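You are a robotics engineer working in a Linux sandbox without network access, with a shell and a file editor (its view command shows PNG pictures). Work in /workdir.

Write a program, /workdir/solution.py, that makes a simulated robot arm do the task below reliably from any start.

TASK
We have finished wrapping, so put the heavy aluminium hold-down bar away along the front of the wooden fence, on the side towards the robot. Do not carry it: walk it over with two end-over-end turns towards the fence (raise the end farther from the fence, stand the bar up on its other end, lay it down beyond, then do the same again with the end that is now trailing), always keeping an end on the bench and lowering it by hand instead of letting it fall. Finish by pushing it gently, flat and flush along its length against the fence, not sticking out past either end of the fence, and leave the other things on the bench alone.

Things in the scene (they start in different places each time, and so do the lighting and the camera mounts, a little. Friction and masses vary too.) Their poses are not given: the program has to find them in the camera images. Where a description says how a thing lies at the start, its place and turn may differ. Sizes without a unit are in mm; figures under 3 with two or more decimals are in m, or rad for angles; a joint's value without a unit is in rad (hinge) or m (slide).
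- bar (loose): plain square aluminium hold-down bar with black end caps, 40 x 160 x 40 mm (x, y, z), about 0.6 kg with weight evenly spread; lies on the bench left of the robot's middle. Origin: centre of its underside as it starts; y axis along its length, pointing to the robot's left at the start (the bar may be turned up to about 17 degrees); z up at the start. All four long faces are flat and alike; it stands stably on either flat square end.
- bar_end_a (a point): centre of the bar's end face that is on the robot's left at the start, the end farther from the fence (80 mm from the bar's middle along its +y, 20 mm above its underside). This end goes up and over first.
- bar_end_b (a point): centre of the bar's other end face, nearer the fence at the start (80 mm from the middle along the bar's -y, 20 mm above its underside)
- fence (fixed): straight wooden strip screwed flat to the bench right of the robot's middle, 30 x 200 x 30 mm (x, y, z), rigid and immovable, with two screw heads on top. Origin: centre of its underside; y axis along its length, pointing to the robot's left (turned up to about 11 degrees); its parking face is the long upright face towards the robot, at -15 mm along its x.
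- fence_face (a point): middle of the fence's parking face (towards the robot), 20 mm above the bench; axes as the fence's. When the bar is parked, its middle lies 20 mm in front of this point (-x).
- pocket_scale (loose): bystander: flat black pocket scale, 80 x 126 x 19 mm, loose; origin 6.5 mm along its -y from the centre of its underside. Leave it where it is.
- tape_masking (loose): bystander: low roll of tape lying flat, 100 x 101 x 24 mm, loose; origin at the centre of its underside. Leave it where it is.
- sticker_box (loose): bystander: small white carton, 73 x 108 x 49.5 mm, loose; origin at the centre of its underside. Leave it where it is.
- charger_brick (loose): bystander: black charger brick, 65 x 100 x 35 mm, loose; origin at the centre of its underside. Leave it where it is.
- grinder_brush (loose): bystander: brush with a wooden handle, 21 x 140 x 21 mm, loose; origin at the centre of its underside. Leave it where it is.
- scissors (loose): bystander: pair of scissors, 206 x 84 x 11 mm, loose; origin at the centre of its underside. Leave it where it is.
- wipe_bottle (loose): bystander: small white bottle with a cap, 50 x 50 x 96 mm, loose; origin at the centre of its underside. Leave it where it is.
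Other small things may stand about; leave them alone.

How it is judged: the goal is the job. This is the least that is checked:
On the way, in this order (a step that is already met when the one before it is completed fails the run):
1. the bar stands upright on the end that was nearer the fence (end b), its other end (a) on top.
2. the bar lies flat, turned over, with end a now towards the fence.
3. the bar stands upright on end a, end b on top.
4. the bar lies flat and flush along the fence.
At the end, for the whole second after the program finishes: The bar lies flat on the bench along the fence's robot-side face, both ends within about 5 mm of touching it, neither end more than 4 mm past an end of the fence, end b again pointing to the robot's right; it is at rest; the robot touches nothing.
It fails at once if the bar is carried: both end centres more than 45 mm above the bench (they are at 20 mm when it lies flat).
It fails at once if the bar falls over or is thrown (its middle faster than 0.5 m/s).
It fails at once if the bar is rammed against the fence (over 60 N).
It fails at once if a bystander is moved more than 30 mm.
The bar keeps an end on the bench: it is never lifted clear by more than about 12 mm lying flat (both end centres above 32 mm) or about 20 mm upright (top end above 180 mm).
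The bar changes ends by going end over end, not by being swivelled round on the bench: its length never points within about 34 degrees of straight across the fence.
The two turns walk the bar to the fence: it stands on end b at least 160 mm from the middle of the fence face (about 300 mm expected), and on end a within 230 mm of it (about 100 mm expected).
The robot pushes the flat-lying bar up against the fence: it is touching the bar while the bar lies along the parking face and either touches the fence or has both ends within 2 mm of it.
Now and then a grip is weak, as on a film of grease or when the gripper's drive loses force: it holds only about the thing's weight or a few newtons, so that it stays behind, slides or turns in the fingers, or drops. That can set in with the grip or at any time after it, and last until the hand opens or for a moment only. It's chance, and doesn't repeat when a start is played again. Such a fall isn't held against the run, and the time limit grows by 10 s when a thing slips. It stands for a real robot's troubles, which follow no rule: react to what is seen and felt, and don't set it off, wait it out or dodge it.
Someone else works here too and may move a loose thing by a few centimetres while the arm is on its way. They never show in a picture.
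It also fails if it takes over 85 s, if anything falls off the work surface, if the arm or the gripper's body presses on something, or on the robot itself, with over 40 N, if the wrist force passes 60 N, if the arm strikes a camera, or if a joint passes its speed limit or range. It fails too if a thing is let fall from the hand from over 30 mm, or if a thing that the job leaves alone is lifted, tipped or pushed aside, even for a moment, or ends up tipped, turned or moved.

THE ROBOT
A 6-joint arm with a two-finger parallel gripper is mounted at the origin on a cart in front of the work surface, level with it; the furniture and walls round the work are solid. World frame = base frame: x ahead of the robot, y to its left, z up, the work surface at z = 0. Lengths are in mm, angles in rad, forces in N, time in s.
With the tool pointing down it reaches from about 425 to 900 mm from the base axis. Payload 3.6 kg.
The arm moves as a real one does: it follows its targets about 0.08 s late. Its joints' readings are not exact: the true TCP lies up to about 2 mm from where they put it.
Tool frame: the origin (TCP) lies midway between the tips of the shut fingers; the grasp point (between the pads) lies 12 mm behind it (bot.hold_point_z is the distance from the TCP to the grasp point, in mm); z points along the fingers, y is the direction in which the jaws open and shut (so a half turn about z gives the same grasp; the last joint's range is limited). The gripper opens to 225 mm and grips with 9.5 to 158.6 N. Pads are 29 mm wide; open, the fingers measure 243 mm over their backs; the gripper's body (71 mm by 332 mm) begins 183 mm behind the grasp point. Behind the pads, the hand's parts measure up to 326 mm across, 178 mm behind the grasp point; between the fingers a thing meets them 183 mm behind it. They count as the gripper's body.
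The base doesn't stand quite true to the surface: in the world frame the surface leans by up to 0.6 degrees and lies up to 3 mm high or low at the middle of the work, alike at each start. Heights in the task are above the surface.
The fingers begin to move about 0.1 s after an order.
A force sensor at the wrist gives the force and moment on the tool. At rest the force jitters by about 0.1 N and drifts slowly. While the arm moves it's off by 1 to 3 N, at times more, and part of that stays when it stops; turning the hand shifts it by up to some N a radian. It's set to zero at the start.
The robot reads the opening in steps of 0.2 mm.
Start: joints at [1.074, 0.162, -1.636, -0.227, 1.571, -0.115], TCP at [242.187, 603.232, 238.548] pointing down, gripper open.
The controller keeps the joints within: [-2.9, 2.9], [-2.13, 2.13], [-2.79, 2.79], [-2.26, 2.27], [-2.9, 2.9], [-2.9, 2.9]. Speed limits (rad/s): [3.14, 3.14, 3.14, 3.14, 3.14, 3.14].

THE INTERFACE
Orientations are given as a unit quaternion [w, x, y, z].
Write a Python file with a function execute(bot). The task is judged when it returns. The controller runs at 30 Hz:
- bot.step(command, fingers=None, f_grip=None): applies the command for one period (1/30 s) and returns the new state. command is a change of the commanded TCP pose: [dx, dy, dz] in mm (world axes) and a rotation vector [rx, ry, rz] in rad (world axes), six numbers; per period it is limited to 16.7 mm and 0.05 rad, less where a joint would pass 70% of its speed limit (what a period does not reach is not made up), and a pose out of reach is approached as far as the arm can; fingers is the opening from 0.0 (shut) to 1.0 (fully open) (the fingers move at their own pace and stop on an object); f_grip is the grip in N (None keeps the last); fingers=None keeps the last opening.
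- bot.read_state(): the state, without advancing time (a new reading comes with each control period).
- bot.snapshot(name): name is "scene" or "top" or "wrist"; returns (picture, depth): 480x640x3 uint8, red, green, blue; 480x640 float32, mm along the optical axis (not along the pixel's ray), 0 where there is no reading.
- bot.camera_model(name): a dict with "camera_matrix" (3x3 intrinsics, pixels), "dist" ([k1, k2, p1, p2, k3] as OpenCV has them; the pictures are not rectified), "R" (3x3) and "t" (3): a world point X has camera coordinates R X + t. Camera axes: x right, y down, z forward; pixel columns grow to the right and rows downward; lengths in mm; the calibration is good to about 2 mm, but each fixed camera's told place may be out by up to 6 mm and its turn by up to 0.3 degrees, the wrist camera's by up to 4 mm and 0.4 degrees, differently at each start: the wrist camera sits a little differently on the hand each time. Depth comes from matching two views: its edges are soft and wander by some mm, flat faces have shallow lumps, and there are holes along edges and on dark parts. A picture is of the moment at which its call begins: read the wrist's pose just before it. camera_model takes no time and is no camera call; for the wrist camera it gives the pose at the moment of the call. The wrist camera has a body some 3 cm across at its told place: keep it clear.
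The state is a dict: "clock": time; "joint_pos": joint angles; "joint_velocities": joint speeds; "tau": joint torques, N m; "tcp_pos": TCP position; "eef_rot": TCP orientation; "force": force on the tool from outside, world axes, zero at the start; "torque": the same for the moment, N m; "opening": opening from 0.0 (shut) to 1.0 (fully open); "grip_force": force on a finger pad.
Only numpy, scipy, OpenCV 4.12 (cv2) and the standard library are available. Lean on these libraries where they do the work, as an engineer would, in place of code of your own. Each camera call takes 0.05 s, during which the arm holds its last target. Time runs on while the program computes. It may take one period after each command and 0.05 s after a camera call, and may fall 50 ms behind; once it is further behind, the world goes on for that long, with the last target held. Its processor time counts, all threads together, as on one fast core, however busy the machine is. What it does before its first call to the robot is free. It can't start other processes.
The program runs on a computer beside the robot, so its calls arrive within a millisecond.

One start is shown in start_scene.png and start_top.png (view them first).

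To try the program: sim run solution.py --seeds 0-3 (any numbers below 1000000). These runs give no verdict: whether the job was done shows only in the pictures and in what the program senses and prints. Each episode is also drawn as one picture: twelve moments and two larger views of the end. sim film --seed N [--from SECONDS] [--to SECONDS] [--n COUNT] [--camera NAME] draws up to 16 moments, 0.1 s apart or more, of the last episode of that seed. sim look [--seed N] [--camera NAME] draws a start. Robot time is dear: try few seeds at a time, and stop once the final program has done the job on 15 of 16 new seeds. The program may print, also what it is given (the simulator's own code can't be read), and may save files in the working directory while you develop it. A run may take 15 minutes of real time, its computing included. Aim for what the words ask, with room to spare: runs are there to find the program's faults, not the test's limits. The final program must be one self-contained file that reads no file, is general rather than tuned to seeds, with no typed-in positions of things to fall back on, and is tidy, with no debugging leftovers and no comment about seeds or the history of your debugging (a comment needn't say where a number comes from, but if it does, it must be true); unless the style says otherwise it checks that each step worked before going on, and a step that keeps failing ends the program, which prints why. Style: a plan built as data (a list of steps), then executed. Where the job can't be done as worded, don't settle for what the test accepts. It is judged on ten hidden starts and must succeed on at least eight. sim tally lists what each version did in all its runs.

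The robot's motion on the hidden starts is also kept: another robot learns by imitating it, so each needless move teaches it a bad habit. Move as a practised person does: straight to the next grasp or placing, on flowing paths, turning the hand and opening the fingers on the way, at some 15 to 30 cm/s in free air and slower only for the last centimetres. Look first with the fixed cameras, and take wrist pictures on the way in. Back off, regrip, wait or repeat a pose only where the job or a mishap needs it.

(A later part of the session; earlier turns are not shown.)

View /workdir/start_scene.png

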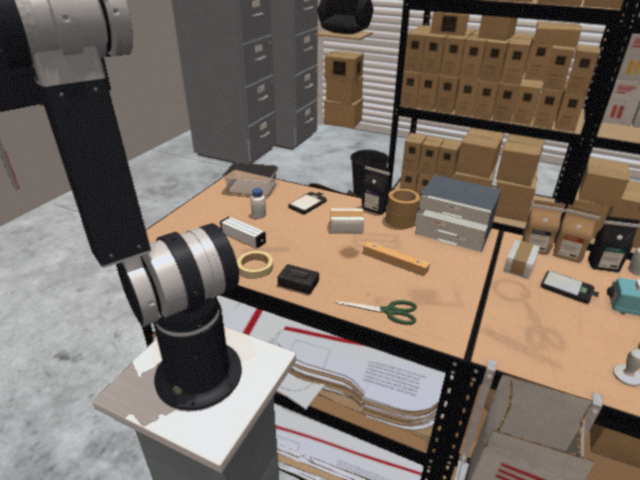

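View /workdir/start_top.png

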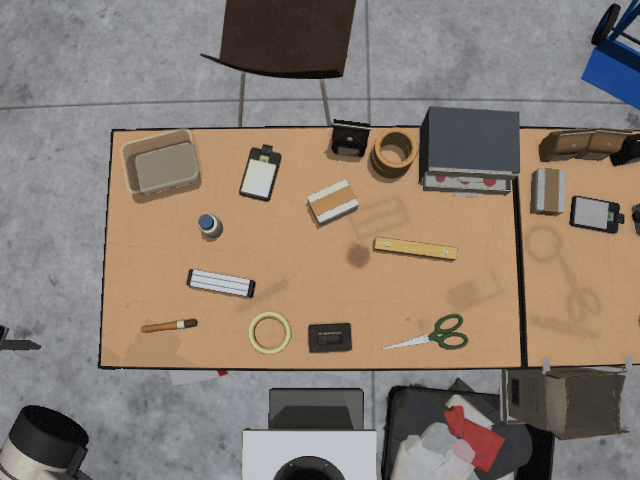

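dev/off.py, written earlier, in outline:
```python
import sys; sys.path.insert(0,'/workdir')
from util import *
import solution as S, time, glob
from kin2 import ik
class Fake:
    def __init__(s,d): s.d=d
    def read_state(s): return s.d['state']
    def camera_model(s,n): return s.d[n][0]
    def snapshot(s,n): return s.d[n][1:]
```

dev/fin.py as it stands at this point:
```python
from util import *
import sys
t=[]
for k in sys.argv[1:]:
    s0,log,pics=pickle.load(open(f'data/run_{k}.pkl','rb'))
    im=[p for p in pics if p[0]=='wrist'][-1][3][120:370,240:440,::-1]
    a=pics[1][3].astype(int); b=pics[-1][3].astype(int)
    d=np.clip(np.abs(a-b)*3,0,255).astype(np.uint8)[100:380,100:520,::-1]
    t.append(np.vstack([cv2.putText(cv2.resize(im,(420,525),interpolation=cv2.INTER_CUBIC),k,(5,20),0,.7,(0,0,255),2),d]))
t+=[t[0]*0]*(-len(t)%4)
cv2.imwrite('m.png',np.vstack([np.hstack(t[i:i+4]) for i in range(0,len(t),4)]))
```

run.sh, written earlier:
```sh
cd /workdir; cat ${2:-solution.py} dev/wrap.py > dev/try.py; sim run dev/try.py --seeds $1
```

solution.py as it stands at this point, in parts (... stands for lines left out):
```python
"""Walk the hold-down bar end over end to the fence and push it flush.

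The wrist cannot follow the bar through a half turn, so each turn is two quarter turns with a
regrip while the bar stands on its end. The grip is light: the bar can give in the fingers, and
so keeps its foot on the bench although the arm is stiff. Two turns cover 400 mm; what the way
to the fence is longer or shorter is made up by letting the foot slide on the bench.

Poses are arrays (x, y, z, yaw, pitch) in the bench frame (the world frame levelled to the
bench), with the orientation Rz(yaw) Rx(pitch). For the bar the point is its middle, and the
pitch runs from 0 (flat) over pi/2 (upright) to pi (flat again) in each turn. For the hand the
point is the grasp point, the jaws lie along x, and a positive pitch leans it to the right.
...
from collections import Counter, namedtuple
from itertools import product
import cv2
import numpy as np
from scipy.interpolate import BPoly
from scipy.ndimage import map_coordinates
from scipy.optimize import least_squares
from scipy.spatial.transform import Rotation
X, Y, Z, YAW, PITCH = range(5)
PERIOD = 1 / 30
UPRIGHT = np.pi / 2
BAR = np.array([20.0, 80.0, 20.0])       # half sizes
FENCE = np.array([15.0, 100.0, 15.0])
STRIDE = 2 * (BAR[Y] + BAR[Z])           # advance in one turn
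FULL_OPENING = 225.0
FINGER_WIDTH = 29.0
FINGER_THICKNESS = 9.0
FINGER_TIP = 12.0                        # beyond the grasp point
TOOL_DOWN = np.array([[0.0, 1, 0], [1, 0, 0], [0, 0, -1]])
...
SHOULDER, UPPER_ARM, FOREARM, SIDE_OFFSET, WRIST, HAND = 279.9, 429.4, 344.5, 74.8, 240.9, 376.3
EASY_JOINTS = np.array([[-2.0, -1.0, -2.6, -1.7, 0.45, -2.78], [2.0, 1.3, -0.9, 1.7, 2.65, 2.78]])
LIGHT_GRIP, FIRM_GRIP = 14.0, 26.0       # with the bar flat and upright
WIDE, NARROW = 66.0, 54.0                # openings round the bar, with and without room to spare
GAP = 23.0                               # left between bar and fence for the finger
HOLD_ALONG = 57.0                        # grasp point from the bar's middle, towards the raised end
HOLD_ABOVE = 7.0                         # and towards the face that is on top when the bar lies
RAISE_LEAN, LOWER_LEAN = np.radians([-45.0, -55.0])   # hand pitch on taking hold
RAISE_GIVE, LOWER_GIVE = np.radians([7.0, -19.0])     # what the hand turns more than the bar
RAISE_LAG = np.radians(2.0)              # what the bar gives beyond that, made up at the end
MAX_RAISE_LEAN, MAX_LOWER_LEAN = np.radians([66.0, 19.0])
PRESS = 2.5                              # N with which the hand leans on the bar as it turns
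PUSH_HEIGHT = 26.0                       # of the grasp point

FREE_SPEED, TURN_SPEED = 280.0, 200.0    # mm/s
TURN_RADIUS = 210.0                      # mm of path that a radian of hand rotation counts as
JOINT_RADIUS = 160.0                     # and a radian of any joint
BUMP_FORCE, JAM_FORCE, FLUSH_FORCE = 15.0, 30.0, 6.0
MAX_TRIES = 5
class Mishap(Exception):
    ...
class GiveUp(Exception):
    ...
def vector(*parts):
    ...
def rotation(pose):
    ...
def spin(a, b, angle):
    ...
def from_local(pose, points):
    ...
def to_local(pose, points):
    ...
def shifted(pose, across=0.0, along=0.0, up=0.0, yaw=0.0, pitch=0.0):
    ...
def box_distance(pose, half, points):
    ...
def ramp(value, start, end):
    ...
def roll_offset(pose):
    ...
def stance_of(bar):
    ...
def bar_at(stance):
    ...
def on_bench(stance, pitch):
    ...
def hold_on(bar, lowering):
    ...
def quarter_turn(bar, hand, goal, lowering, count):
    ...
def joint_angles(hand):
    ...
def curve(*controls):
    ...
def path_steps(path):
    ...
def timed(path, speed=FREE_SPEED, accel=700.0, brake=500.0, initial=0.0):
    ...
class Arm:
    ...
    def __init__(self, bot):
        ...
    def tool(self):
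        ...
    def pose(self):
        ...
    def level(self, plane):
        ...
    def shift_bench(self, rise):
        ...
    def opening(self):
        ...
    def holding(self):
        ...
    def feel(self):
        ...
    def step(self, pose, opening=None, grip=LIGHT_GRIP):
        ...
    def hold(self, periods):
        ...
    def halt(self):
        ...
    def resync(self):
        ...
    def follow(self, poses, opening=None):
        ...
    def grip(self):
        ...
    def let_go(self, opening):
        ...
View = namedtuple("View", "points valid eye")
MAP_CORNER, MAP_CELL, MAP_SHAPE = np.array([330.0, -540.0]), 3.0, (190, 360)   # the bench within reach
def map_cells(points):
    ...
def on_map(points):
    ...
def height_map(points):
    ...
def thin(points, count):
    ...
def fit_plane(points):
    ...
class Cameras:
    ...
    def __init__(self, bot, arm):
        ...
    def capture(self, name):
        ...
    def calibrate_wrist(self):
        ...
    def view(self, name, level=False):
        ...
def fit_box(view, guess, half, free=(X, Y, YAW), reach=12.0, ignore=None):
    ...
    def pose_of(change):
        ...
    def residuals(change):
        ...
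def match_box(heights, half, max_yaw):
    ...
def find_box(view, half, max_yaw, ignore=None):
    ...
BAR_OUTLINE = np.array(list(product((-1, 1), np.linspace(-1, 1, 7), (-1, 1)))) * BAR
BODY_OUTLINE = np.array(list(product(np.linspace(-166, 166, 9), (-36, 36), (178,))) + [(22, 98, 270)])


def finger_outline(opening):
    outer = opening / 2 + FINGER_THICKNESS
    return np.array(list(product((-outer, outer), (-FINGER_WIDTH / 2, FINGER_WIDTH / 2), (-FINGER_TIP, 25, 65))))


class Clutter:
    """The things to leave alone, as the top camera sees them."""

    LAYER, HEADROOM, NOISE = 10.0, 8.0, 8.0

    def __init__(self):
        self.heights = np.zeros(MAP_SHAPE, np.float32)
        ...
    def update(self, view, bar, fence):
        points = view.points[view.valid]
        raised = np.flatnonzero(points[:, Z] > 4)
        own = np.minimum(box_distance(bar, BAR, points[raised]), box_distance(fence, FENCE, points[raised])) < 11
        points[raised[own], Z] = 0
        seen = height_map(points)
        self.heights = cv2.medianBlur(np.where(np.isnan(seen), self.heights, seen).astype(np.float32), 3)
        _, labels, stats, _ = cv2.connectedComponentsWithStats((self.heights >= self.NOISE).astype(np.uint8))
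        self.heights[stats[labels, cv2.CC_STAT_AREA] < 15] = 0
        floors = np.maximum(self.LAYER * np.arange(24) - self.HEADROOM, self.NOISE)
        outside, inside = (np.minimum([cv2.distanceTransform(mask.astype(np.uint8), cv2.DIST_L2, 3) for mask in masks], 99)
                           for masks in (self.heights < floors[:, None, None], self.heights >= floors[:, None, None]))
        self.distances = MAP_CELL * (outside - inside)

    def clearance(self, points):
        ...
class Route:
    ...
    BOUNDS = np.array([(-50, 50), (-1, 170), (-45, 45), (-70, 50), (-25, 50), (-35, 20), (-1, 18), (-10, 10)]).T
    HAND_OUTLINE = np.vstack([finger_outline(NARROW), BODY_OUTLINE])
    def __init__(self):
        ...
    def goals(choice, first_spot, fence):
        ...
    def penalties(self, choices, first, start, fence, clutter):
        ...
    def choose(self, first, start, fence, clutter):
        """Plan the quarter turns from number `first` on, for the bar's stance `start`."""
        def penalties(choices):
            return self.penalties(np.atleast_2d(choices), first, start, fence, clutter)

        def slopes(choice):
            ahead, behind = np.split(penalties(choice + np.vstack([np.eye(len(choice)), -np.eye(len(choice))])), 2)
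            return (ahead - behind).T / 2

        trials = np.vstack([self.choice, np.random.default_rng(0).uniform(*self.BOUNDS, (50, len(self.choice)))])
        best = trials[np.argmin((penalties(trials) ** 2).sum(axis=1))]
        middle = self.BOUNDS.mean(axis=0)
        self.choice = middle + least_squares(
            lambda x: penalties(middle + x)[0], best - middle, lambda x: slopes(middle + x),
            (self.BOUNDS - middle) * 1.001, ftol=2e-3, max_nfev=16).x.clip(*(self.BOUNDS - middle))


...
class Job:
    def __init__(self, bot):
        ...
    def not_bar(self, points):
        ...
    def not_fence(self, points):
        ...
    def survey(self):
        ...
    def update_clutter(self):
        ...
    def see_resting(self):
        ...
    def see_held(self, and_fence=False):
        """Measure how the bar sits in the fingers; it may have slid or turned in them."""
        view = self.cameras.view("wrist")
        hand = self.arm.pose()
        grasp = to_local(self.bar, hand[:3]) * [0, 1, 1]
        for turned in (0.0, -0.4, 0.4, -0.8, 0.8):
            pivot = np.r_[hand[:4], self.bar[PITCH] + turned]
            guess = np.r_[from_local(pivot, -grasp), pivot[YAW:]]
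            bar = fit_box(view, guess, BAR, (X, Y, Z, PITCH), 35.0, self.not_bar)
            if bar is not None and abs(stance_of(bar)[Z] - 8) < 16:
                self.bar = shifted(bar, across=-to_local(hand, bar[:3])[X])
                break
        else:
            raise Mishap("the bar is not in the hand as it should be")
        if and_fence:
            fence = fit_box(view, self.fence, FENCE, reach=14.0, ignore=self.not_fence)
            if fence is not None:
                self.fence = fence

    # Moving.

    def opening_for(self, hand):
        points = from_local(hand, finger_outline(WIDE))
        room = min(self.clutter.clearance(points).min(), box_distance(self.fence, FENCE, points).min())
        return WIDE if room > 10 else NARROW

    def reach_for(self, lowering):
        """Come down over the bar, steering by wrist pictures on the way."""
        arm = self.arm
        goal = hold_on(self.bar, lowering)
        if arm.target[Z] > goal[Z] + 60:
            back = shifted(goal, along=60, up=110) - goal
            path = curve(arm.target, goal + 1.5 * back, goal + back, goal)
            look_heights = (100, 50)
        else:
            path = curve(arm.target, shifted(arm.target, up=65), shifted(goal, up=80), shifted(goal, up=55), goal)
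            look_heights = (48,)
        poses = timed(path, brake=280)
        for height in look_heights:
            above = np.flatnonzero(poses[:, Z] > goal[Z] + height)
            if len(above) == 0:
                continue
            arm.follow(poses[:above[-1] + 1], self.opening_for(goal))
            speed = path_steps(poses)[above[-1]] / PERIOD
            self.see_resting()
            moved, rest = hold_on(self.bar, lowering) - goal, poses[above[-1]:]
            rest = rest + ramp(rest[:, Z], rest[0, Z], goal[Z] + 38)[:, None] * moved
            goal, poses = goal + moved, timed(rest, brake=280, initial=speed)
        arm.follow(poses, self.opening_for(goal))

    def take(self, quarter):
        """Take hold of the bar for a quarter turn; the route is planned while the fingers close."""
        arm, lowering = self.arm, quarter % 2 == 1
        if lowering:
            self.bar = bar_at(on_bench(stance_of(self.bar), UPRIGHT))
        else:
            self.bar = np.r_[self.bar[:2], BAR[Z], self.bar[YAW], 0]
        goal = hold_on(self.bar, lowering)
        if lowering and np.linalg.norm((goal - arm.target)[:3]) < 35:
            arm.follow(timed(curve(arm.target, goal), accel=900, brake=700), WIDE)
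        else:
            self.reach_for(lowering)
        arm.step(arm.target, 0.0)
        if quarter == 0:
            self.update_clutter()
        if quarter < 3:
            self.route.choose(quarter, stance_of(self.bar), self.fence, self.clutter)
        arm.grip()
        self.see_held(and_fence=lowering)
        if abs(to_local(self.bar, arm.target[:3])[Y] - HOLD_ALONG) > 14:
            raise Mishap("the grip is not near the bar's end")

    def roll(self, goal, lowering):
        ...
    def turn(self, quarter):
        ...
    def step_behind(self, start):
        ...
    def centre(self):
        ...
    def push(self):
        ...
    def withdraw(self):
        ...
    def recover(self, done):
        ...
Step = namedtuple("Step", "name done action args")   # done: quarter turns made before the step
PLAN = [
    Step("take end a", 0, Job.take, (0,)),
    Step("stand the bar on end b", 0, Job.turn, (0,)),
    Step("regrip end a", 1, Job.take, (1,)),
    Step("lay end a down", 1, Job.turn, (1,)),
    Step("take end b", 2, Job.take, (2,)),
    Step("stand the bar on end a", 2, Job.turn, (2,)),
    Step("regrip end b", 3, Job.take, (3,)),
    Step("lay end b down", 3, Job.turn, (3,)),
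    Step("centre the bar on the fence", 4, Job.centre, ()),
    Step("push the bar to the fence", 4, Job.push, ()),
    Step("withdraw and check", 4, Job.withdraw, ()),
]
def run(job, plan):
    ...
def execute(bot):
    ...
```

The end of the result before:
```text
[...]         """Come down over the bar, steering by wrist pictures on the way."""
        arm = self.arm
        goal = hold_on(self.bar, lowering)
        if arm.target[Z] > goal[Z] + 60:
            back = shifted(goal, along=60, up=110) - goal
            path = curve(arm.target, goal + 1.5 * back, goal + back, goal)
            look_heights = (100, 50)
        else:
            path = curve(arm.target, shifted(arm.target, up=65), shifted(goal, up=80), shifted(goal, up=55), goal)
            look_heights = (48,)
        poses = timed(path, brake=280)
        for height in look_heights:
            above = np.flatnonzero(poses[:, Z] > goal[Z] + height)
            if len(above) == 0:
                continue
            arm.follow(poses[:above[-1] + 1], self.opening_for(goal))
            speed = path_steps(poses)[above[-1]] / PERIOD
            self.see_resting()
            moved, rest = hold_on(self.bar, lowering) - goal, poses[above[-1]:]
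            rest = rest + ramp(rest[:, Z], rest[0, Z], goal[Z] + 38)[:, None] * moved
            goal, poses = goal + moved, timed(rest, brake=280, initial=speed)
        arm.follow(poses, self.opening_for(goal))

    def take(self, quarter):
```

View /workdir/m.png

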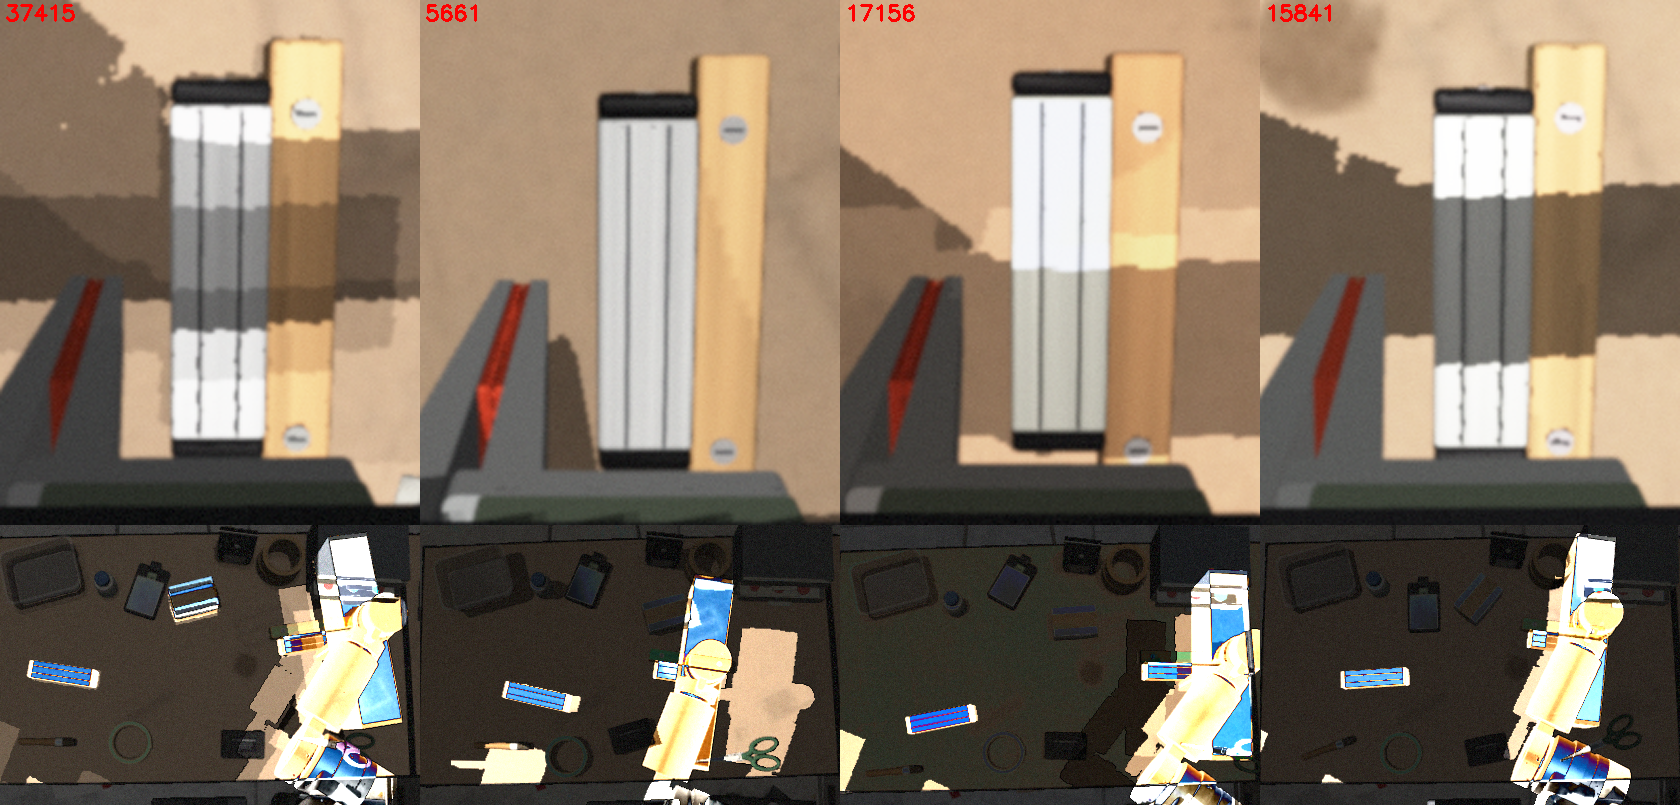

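```bash
cd /workdir; cp $(sim film --seed 7 --from 15 --to 20.5 --n 16 --camera top | grep -o '/workdir.*png') m.png; python3 - <<'E'
import pickle,cv2,numpy as np
s0,log,pics=pickle.load(open('data/run_37415.pkl','rb'))
t=[cv2.putText(cv2.resize(im[...,::-1],(480,360)),'%.1f'%st['clock'],(5,25),0,.8,(0,0,255),2) for n,st,m,im,de,i in pics if 11<st['clock']<26]
t+=[t[0]*0]*(-len(t)%4); cv2.imwrite('m2.png',np.vstack([np.hstack(t[i:i+4]) for i in range(0,len(t),4)]))
E
```

View /workdir/m.png

View /workdir/m2.png

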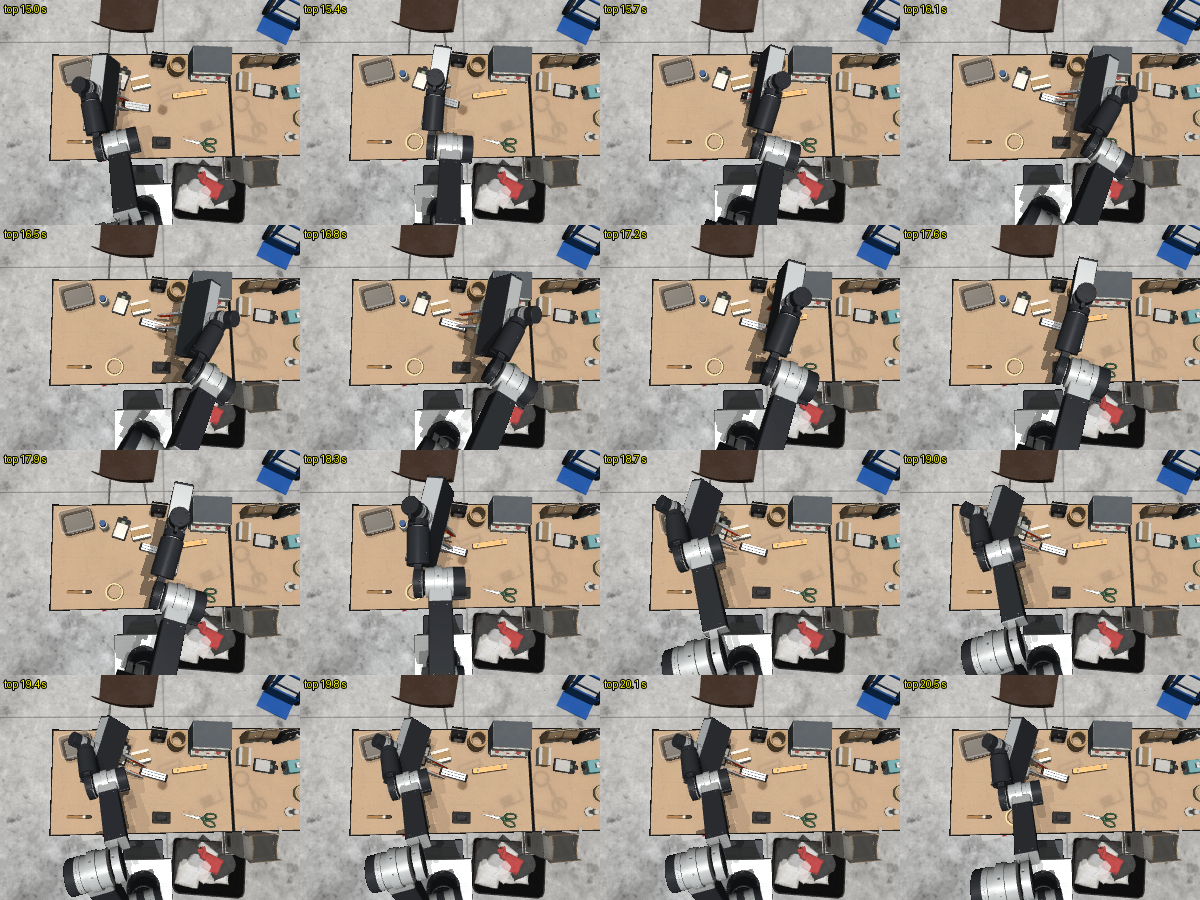

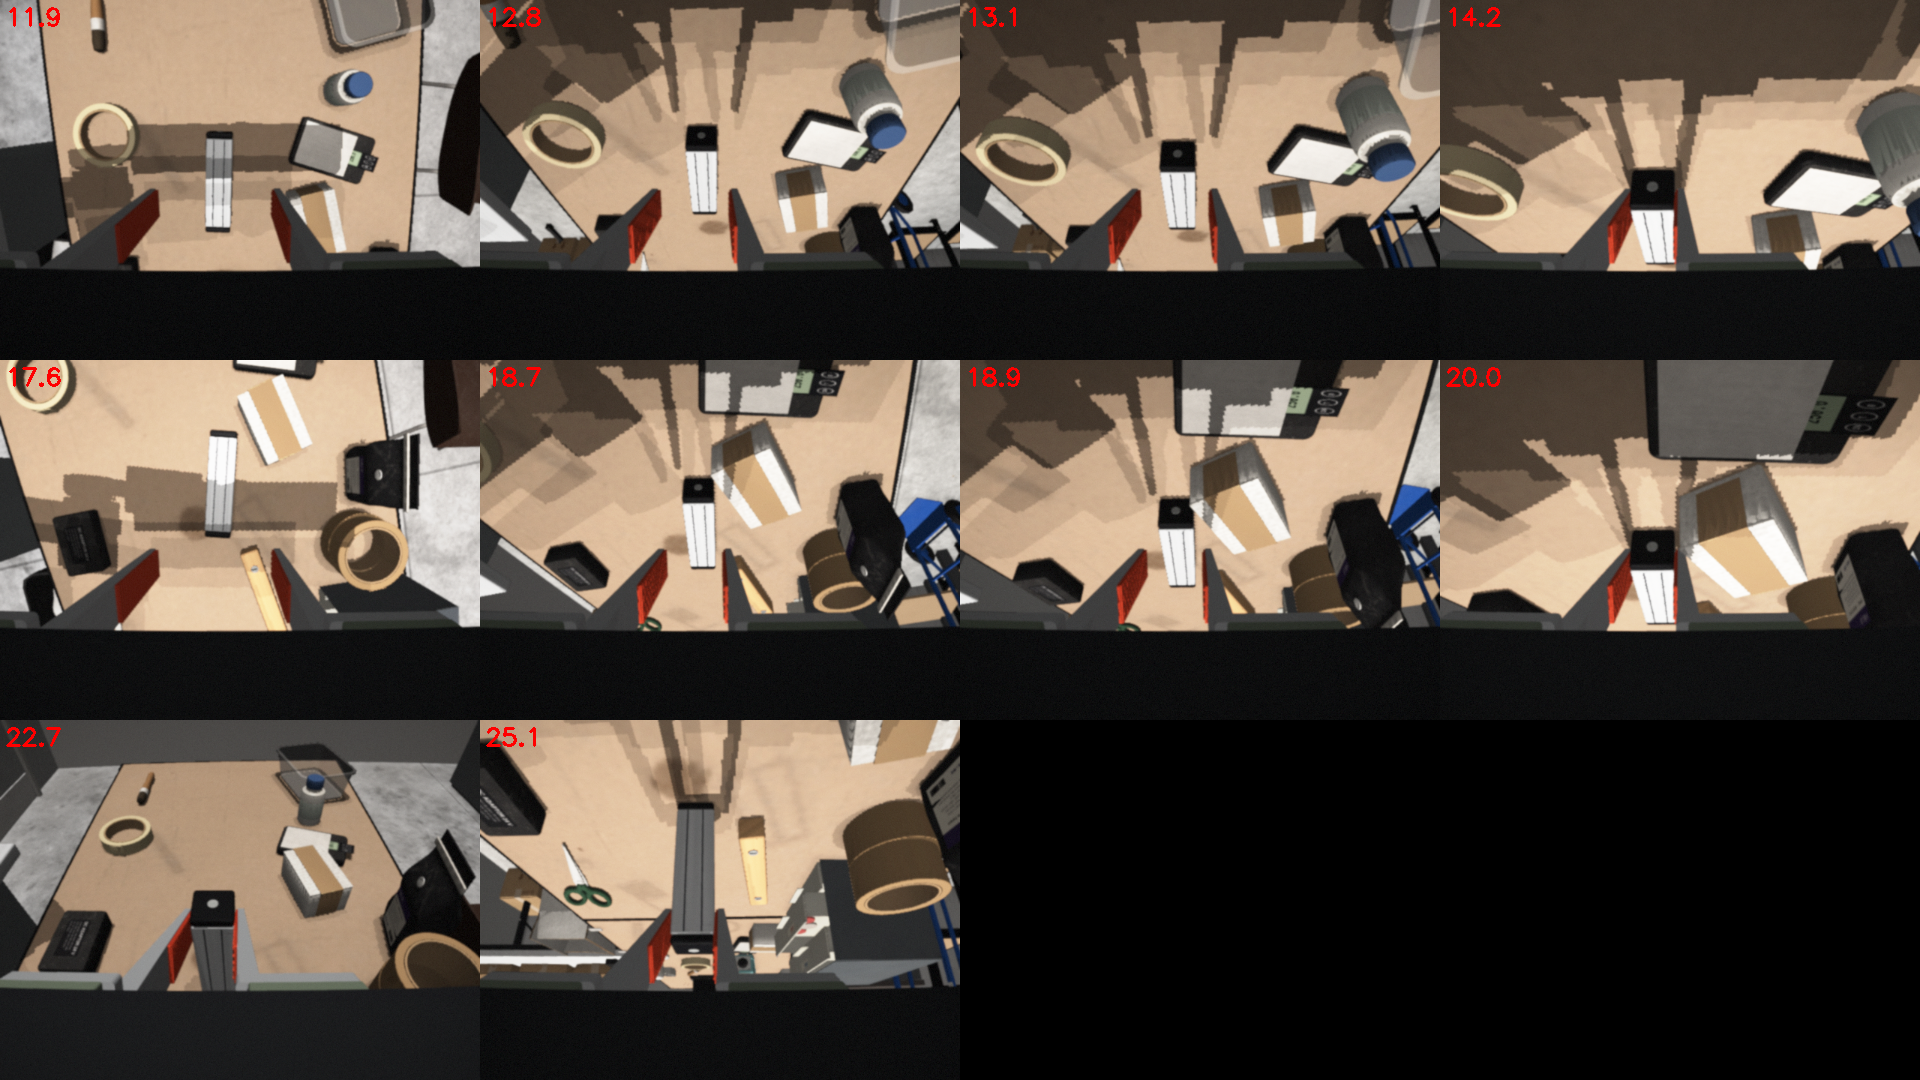

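```bash
cd /workdir; cat > dev/cart.py <<'E'
from off import *
s0,log,pics=pickle.load(open(f'data/run_37415.pkl','rb')); d={'state':s0}; j=S.Job(Fake(d))
for i,(n,st,m,im,de,ix) in enumerate(pics):
    d['state']=st; d[n]=(m,im,de)
    if i==0: j.cameras.calibrate_wrist(); continue
    v=j.cameras.view(n,level=i==1); P=v.points[v.valid]
    Q=P[(P[:,2]>46)&(P[:,2]<68)&(P[:,0]>660)&(P[:,0]<790)&(P[:,1]<70)&(P[:,1]>-90)]
    if len(Q)>300:
        H=np.nan_to_num(S.height_map(Q))>0; H=cv2.morphologyEx(cv2.morphologyEx(H.astype(np.uint8),cv2.MORPH_CLOSE,np.ones((3,3))),cv2.MORPH_OPEN,np.ones((5,5)))
        c=np.argwhere(H)*3+S.MAP_CORNER
        if len(c): r=cv2.minAreaRect(c.astype(np.float32)); print(n,'%.1f'%st['clock'],np.r_[r[0],r[1],r[2]],j.arm.pose())
E
python3 dev/cart.py
```

```text
top 0.1 [720.53   3.7   66.56  96.02  12.99] [243.65 601.18 254.89  -0.38   0.  ]
top 3.0 [720.12   3.92  66.48 100.61  11.31] [560.94 370.79  26.58  -0.17  -0.79]
wrist 8.5 [718.56   7.21  71.78 101.78  11.31] [571.39 212.17 140.42  -0.17  -0.96]
wrist 11.9 [727.38   7.07  57.57 100.93  14.74] [577.5   93.44 225.11  -0.04   0.  ]
wrist 12.8 [719.68   5.93  68.33 105.43  12.53] [574.25 182.27 146.27  -0.06  -0.7 ]
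wrist 13.1 [720.65   5.11  70.03 107.52   9.46] [574.66 169.37  96.79  -0.06  -0.77]
wrist 17.6 [720.59   1.73  72.71 107.07  12.09] [ 614.41 -138.38  224.23   -0.22    0.  ]
wrist 18.7 [721.18   1.51  72.16 114.03  11.89] [655.09  26.27 152.12  -0.29  -0.7 ]
wrist 18.9 [720.83   0.53  75.26 116.35  12.8 ] [653.74  21.47 100.35  -0.3   -0.77]
wrist 20.0 [729.06  -1.79  74.72 116.49  11.31] [640.93 -13.38  27.72  -0.3   -0.78]
wrist 22.7 [730.15  -1.59  72.76 111.32  14.04] [ 582.38 -174.05  138.69   -0.03    0.94]
wrist 25.1 [736.5 -37.5  39.   75.   90. ] [ 582.82 -164.84  138.43   -0.03   -0.96]
wrist 28.0 [728.97  -0.65  73.76 108.38  15.95] [ 586.96 -196.58  225.26    0.07    0.  ]
wrist 31.2 [733.5 -24.   60.   81.   90. ] [ 582.05 -184.61   82.45   -0.02    0.  ]
top 34.9 [729.    1.5  99.   72.   90. ] [ 576.87 -287.41  103.45    0.13    0.  ]
```

```bash
cd /workdir; python3 - <<'E'
s=open('solution.py').read()
def rep(a,b,n=1):
    global s
    assert s.count(a)==n,a
    s=s.replace(a,b)
rep('''    return np.array(list(product((-outer, outer), (-FINGER_WIDTH / 2, FINGER_WIDTH / 2), (-FINGER_TIP, 25, 65))))
''','''    edges, stations = (-FINGER_WIDTH / 2, FINGER_WIDTH / 2), np.linspace(-FINGER_TIP, 100, 6)
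    return np.array(list(product((-outer, outer), edges, stations)))
''')
rep('''    def opening_for(self, hand):
        points = from_local(hand, finger_outline(WIDE))
        room = min(self.clutter.clearance(points).min(), box_distance(self.fence, FENCE, points).min())
        return WIDE if room > 10 else NARROW
''','''    def room(self, hand, opening):
        """How far the fingers stay from the fence and the clutter."""
        points = from_local(hand, finger_outline(opening))
        return min(self.clutter.clearance(points).min(), box_distance(self.fence, FENCE, points).min())

    def opening_for(self, hand):
        return WIDE if self.room(hand, WIDE) > 10 else NARROW

    def choose_hold(self, lowering):
        """The usual hold or, if something stands close to the end, a steeper one farther in."""
        usual = hold_on(self.bar, lowering)
        steep = shifted(usual, along=-16, pitch=np.radians(15))
        room = self.room(usual, NARROW)
        return steep if not lowering and room < 10 and self.room(steep, NARROW) > room + 2 else usual
''')
rep('''        goal = hold_on(self.bar, lowering)
        if arm.target[Z] > goal[Z] + 60:''','''        goal = self.choose_hold(lowering)
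        if arm.target[Z] > goal[Z] + 60:''')
rep("moved, rest = hold_on(self.bar, lowering) - goal","moved, rest = self.choose_hold(lowering) - goal")
rep("        if abs(to_local(self.bar, arm.target[:3])[Y] - HOLD_ALONG) > 14:","        if not 30 < to_local(self.bar, arm.target[:3])[Y] < BAR[Y] - 9:")
rep('''        outside, inside = (np.minimum([cv2.distanceTransform(mask.astype(np.uint8), cv2.DIST_L2, 3) for mask in masks], 99)
                           for masks in (self.heights < floors[:, None, None], self.heights >= floors[:, None, None]))
        self.distances = MAP_CELL * (outside - inside)
''','''        self.distances = np.array([signed_distance(self.heights >= floor) for floor in floors])
''')
rep('''class Clutter:''','''def signed_distance(occupied):
    """Distance from each map cell to the occupied ones, negative inside them."""
    outside, inside = (cv2.distanceTransform(mask.astype(np.uint8), cv2.DIST_L2, 3) for mask in (~occupied, occupied))
    return MAP_CELL * np.minimum(outside - inside, 99)


class Clutter:''')
rep('''        middle = self.BOUNDS.mean(axis=0)
''','''        middle = self.BOUNDS.mean(axis=0)    # searching about the middle gives the solver a useful first step size
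''')
rep("            if bar is not None and abs(stance_of(bar)[Z] - 8) < 16:","            if bar is not None and -8 < stance_of(bar)[Z] < 24:")
rep('''The grip is light: the bar can give in the fingers, and
so keeps its foot''','''The grip is light: the bar can give in the fingers, and
so keeps its foot''')
rep("PRESS = 2.5                              # N with which the hand leans on the bar as it turns","PRESS = 2.5                              # force with which the hand leans on the bar as it turns")
open('solution.py','w').write(s)
E
cat solution.py dev/fault.py > dev/f.py; sh dev/run.sh 7 dev/f.py; python3 dev/cart.py | tail -9;  sh dev/run.sh 22,15 | grep -v clutter; awk 'length>120' solution.py; python3 dev/fin.py 37415 11484 $(ls -t data/run_* | head -2 | grep -o '[0-9]\+' | grep -v 11484)
```

View /workdir/m.png

```text
seed 7: ran (36.13 s, 0.42 s of it while the program computed)
  peaks (forces smoothed over 0.04 s; joint_speed as a share of its limit): {'wrist_N': 20.32, 'joint_speed': 0.56}
  printed:
    1.8 rest moved [-2.05 -3.95 -0.02] 
    2.2 rest moved [-1.27 -0.06 -0.01] 
    2.9 update_clutter None [552.38 313.75  -0.17   0.  ] [ 656.82 -276.74    0.13] [2.53 2.85 0.  ]
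    3.3 held pitch 0.3 foot 0.1 dist 505 grasp 57,7 dev [0. 0. 1.] fz -1.5 
    5.9 held pitch 89.1 foot 0.5 dist 490 grasp 57,7 dev [ 0. -1.  1.] fz 15.4 
    8.4 held pitch 89.5 foot 0.4 dist 492 grasp 60,-6 dev [1. 0. 1.] fz 2.3 [ 656.03 -279.1     0.13]
    INJECT (1, 135)
    lay end a down: the bar slipped out of the fingers
    11.8 recover 2 [569.35  74.81  -0.06   0.  ] [ 656.03 -279.1     0.13] [2.53 2.85 0.  ]
    12.7 rest moved [-1.98 -0.21 -0.02] 
    12.9 rest moved [ 0.14 -0.24  0.02] 
    14.0 held pitch 0.4 foot -0.2 dist 268 grasp 57,7 dev [0. 0. 0.] fz 1.9 
    INJECT (2, 55)
    stand the bar on end a: the bar slipped out of the fingers
    17.5 recover 2 [624.57 -67.29  -0.28   0.  ] [ 656.03 -279.1     0.13] [2.53 2.85 0.  ]
    18.5 rest moved [ 0.07  1.39 -0.  ] [ -2.94 134.21  61.88 280.49]
    18.8 rest moved [-1.02 -0.1   0.  ] [ -3.58 134.17  60.54 280.76]
    19.8 held pitch 0.3 foot 0.1 dist 127 grasp 41,7 dev [0. 0. 0.] fz 1.7 
    22.6 held pitch 88.1 foot -0.1 dist 127 grasp 41,7 dev [-2. -2.  0.] fz -1.0 
    25.2 held pitch 89.5 foot 0.2 dist 127 grasp 59,-5 dev [1. 1. 0.] fz 0.1 [ 656.1  -279.1     0.12]
    INJECT (3, 120)
    lay end b down: the bar slipped out of the fingers
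    28.1 recover 4 [ 576.99 -268.29    0.05    0.  ] [ 656.1  -279.1     0.12] [2.53 2.85 0.  ]
    31.2 rest moved [4.27 0.34 0.05] [-40.91 -80.49 -37.88  79.49]
    34.7 rest moved [ 0.96  2.04 -0.  ] [  0.95 -78.27   1.44  81.73]
    The bar is parked along the fence.
    log 37415 t=34.8
seed 7 drawn, picture: /workdir/pics/film_42_7.png
1 run
wrist 17.5 [721.37   2.33  71.57 109.79  13.39] [ 614.37 -137.42  224.31   -0.22    0.  ]
wrist 18.5 [721.21   2.94  70.6  111.2   11.31] [647.54  15.01 150.47  -0.28  -0.47]
wrist 18.8 [721.78   0.23  72.56 116.17  12.53] [647.65   9.05  99.46  -0.28  -0.51]
wrist 19.8 [721.24   0.5   72.46 116.04  11.89] [635.59 -26.21  27.9   -0.28  -0.52]
wrist 22.6 [722.13  -1.67  72.96 107.67  11.31] [ 574.85 -175.5   122.22    0.08    1.15]
wrist 25.2 [727.5 -27.   54.   75.   90. ] [ 574.99 -165.52  139.08    0.08   -0.96]
wrist 28.1 [721.4    1.87  72.99 107.96  14.74] [ 585.01 -196.51  225.13    0.11    0.  ]
wrist 31.2 [723.32 -17.98  77.16  71.39   4.09] [ 571.66 -184.6    82.25    0.05    0.  ]
top 34.8 [723.97   3.16  70.03 103.57   9.46] [ 576.67 -286.04  103.5     0.12    0.  ]
seed 22: ran (26.02 s, 1.23 s of it while the program computed)
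  peaks (forces smoothed over 0.04 s; joint_speed as a share of its limit): {'wrist_N': 15.97, 'joint_speed': 0.54}
  printed:
    2.8 rest moved [-1.08  2.31  0.01] 
    3.2 rest moved [-0.16 -0.71  0.  ] 
    4.3 held pitch -0.0 foot 0.7 dist 375 grasp 58,8 dev [ 0. -1.  1.] fz 1.5 
    7.1 held pitch 91.2 foot -0.0 dist 376 grasp 58,8 dev [-2.  1. -0.] fz 0.4 
    9.5 held pitch 90.2 foot 0.7 dist 374 grasp 59,-10 dev [ 1. -3.  1.] fz -1.5 [ 664.98 -263.15    0.13]
    11.7 held pitch 179.9 foot 0.3 dist 335 grasp 57,-10 dev [ 0. -2. -0.] fz 2.6 
    13.0 rest moved [-2.16  1.76 -0.01] 
    14.0 held pitch 0.3 foot 0.1 dist 141 grasp 58,7 dev [ 1. -1.  1.] fz 1.3 
    16.7 held pitch 90.3 foot 0.1 dist 141 grasp 58,8 dev [-1.  2.  0.] fz -2.0 
    19.1 held pitch 90.1 foot 0.4 dist 137 grasp 59,-10 dev [ 0. -3.  0.] fz -0.2 [ 665.14 -262.13    0.13]
    21.2 held pitch 179.4 foot 0.2 dist 110 grasp 60,-11 dev [0. 2. 1.] fz -1.3 [ 665.33 -260.82    0.13]
    24.6 rest moved [ 1.09 -2.6   0.01] [  1.88 -80.85  -0.4   79.14]
    The bar is parked along the fence.
    log 28279 t=24.6
seed 15: ran (25.32 s, 0.82 s of it while the program computed)
  peaks (forces smoothed over 0.04 s; joint_speed as a share of its limit): {'wrist_N': 18.94, 'joint_speed': 0.54}
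  printed:
    1.9 rest moved [ 1.91  0.69 -0.03] 
    2.2 rest moved [-0.24  0.56 -0.01] 
    3.6 held pitch 0.7 foot 0.1 dist 333 grasp 57,5 dev [0. 1. 1.] fz -4.0 
    6.2 held pitch 86.5 foot 0.6 dist 338 grasp 57,5 dev [-4. -4.  2.] fz 0.7 
    8.6 held pitch 89.6 foot 1.2 dist 343 grasp 59,-4 dev [1. 3. 1.] fz 8.2 [ 497.5  -172.63   -0.06]
    10.8 held pitch 179.7 foot 0.4 dist 344 grasp 60,-3 dev [ 1.  2. -0.] fz -1.0 
    12.1 rest moved [-2.22  1.42 -0.01] 
    13.2 held pitch 0.6 foot -0.4 dist 149 grasp 57,7 dev [1. 0. 0.] fz 3.7 
    15.9 held pitch 89.4 foot 0.4 dist 145 grasp 57,7 dev [-3.  1.  1.] fz 2.2 
    18.4 held pitch 89.6 foot 1.0 dist 147 grasp 58,-3 dev [2. 3. 1.] fz -3.7 [ 498.73 -172.31   -0.07]
    20.6 held pitch 179.9 foot 0.4 dist 102 grasp 61,-2 dev [ 1.  3. -0.] fz 4.2 [ 501.42 -173.54   -0.07]
    23.9 rest moved [0.07 0.34 0.01] [  0.51 -80.46  -0.41  79.54]
    The bar is parked along the fence.
    log 11484 t=24.0
seed 15 drawn, picture: /workdir/pics/film_44_15.png
seed 22 drawn, picture: /workdir/pics/film_44_22.png
2 run
```

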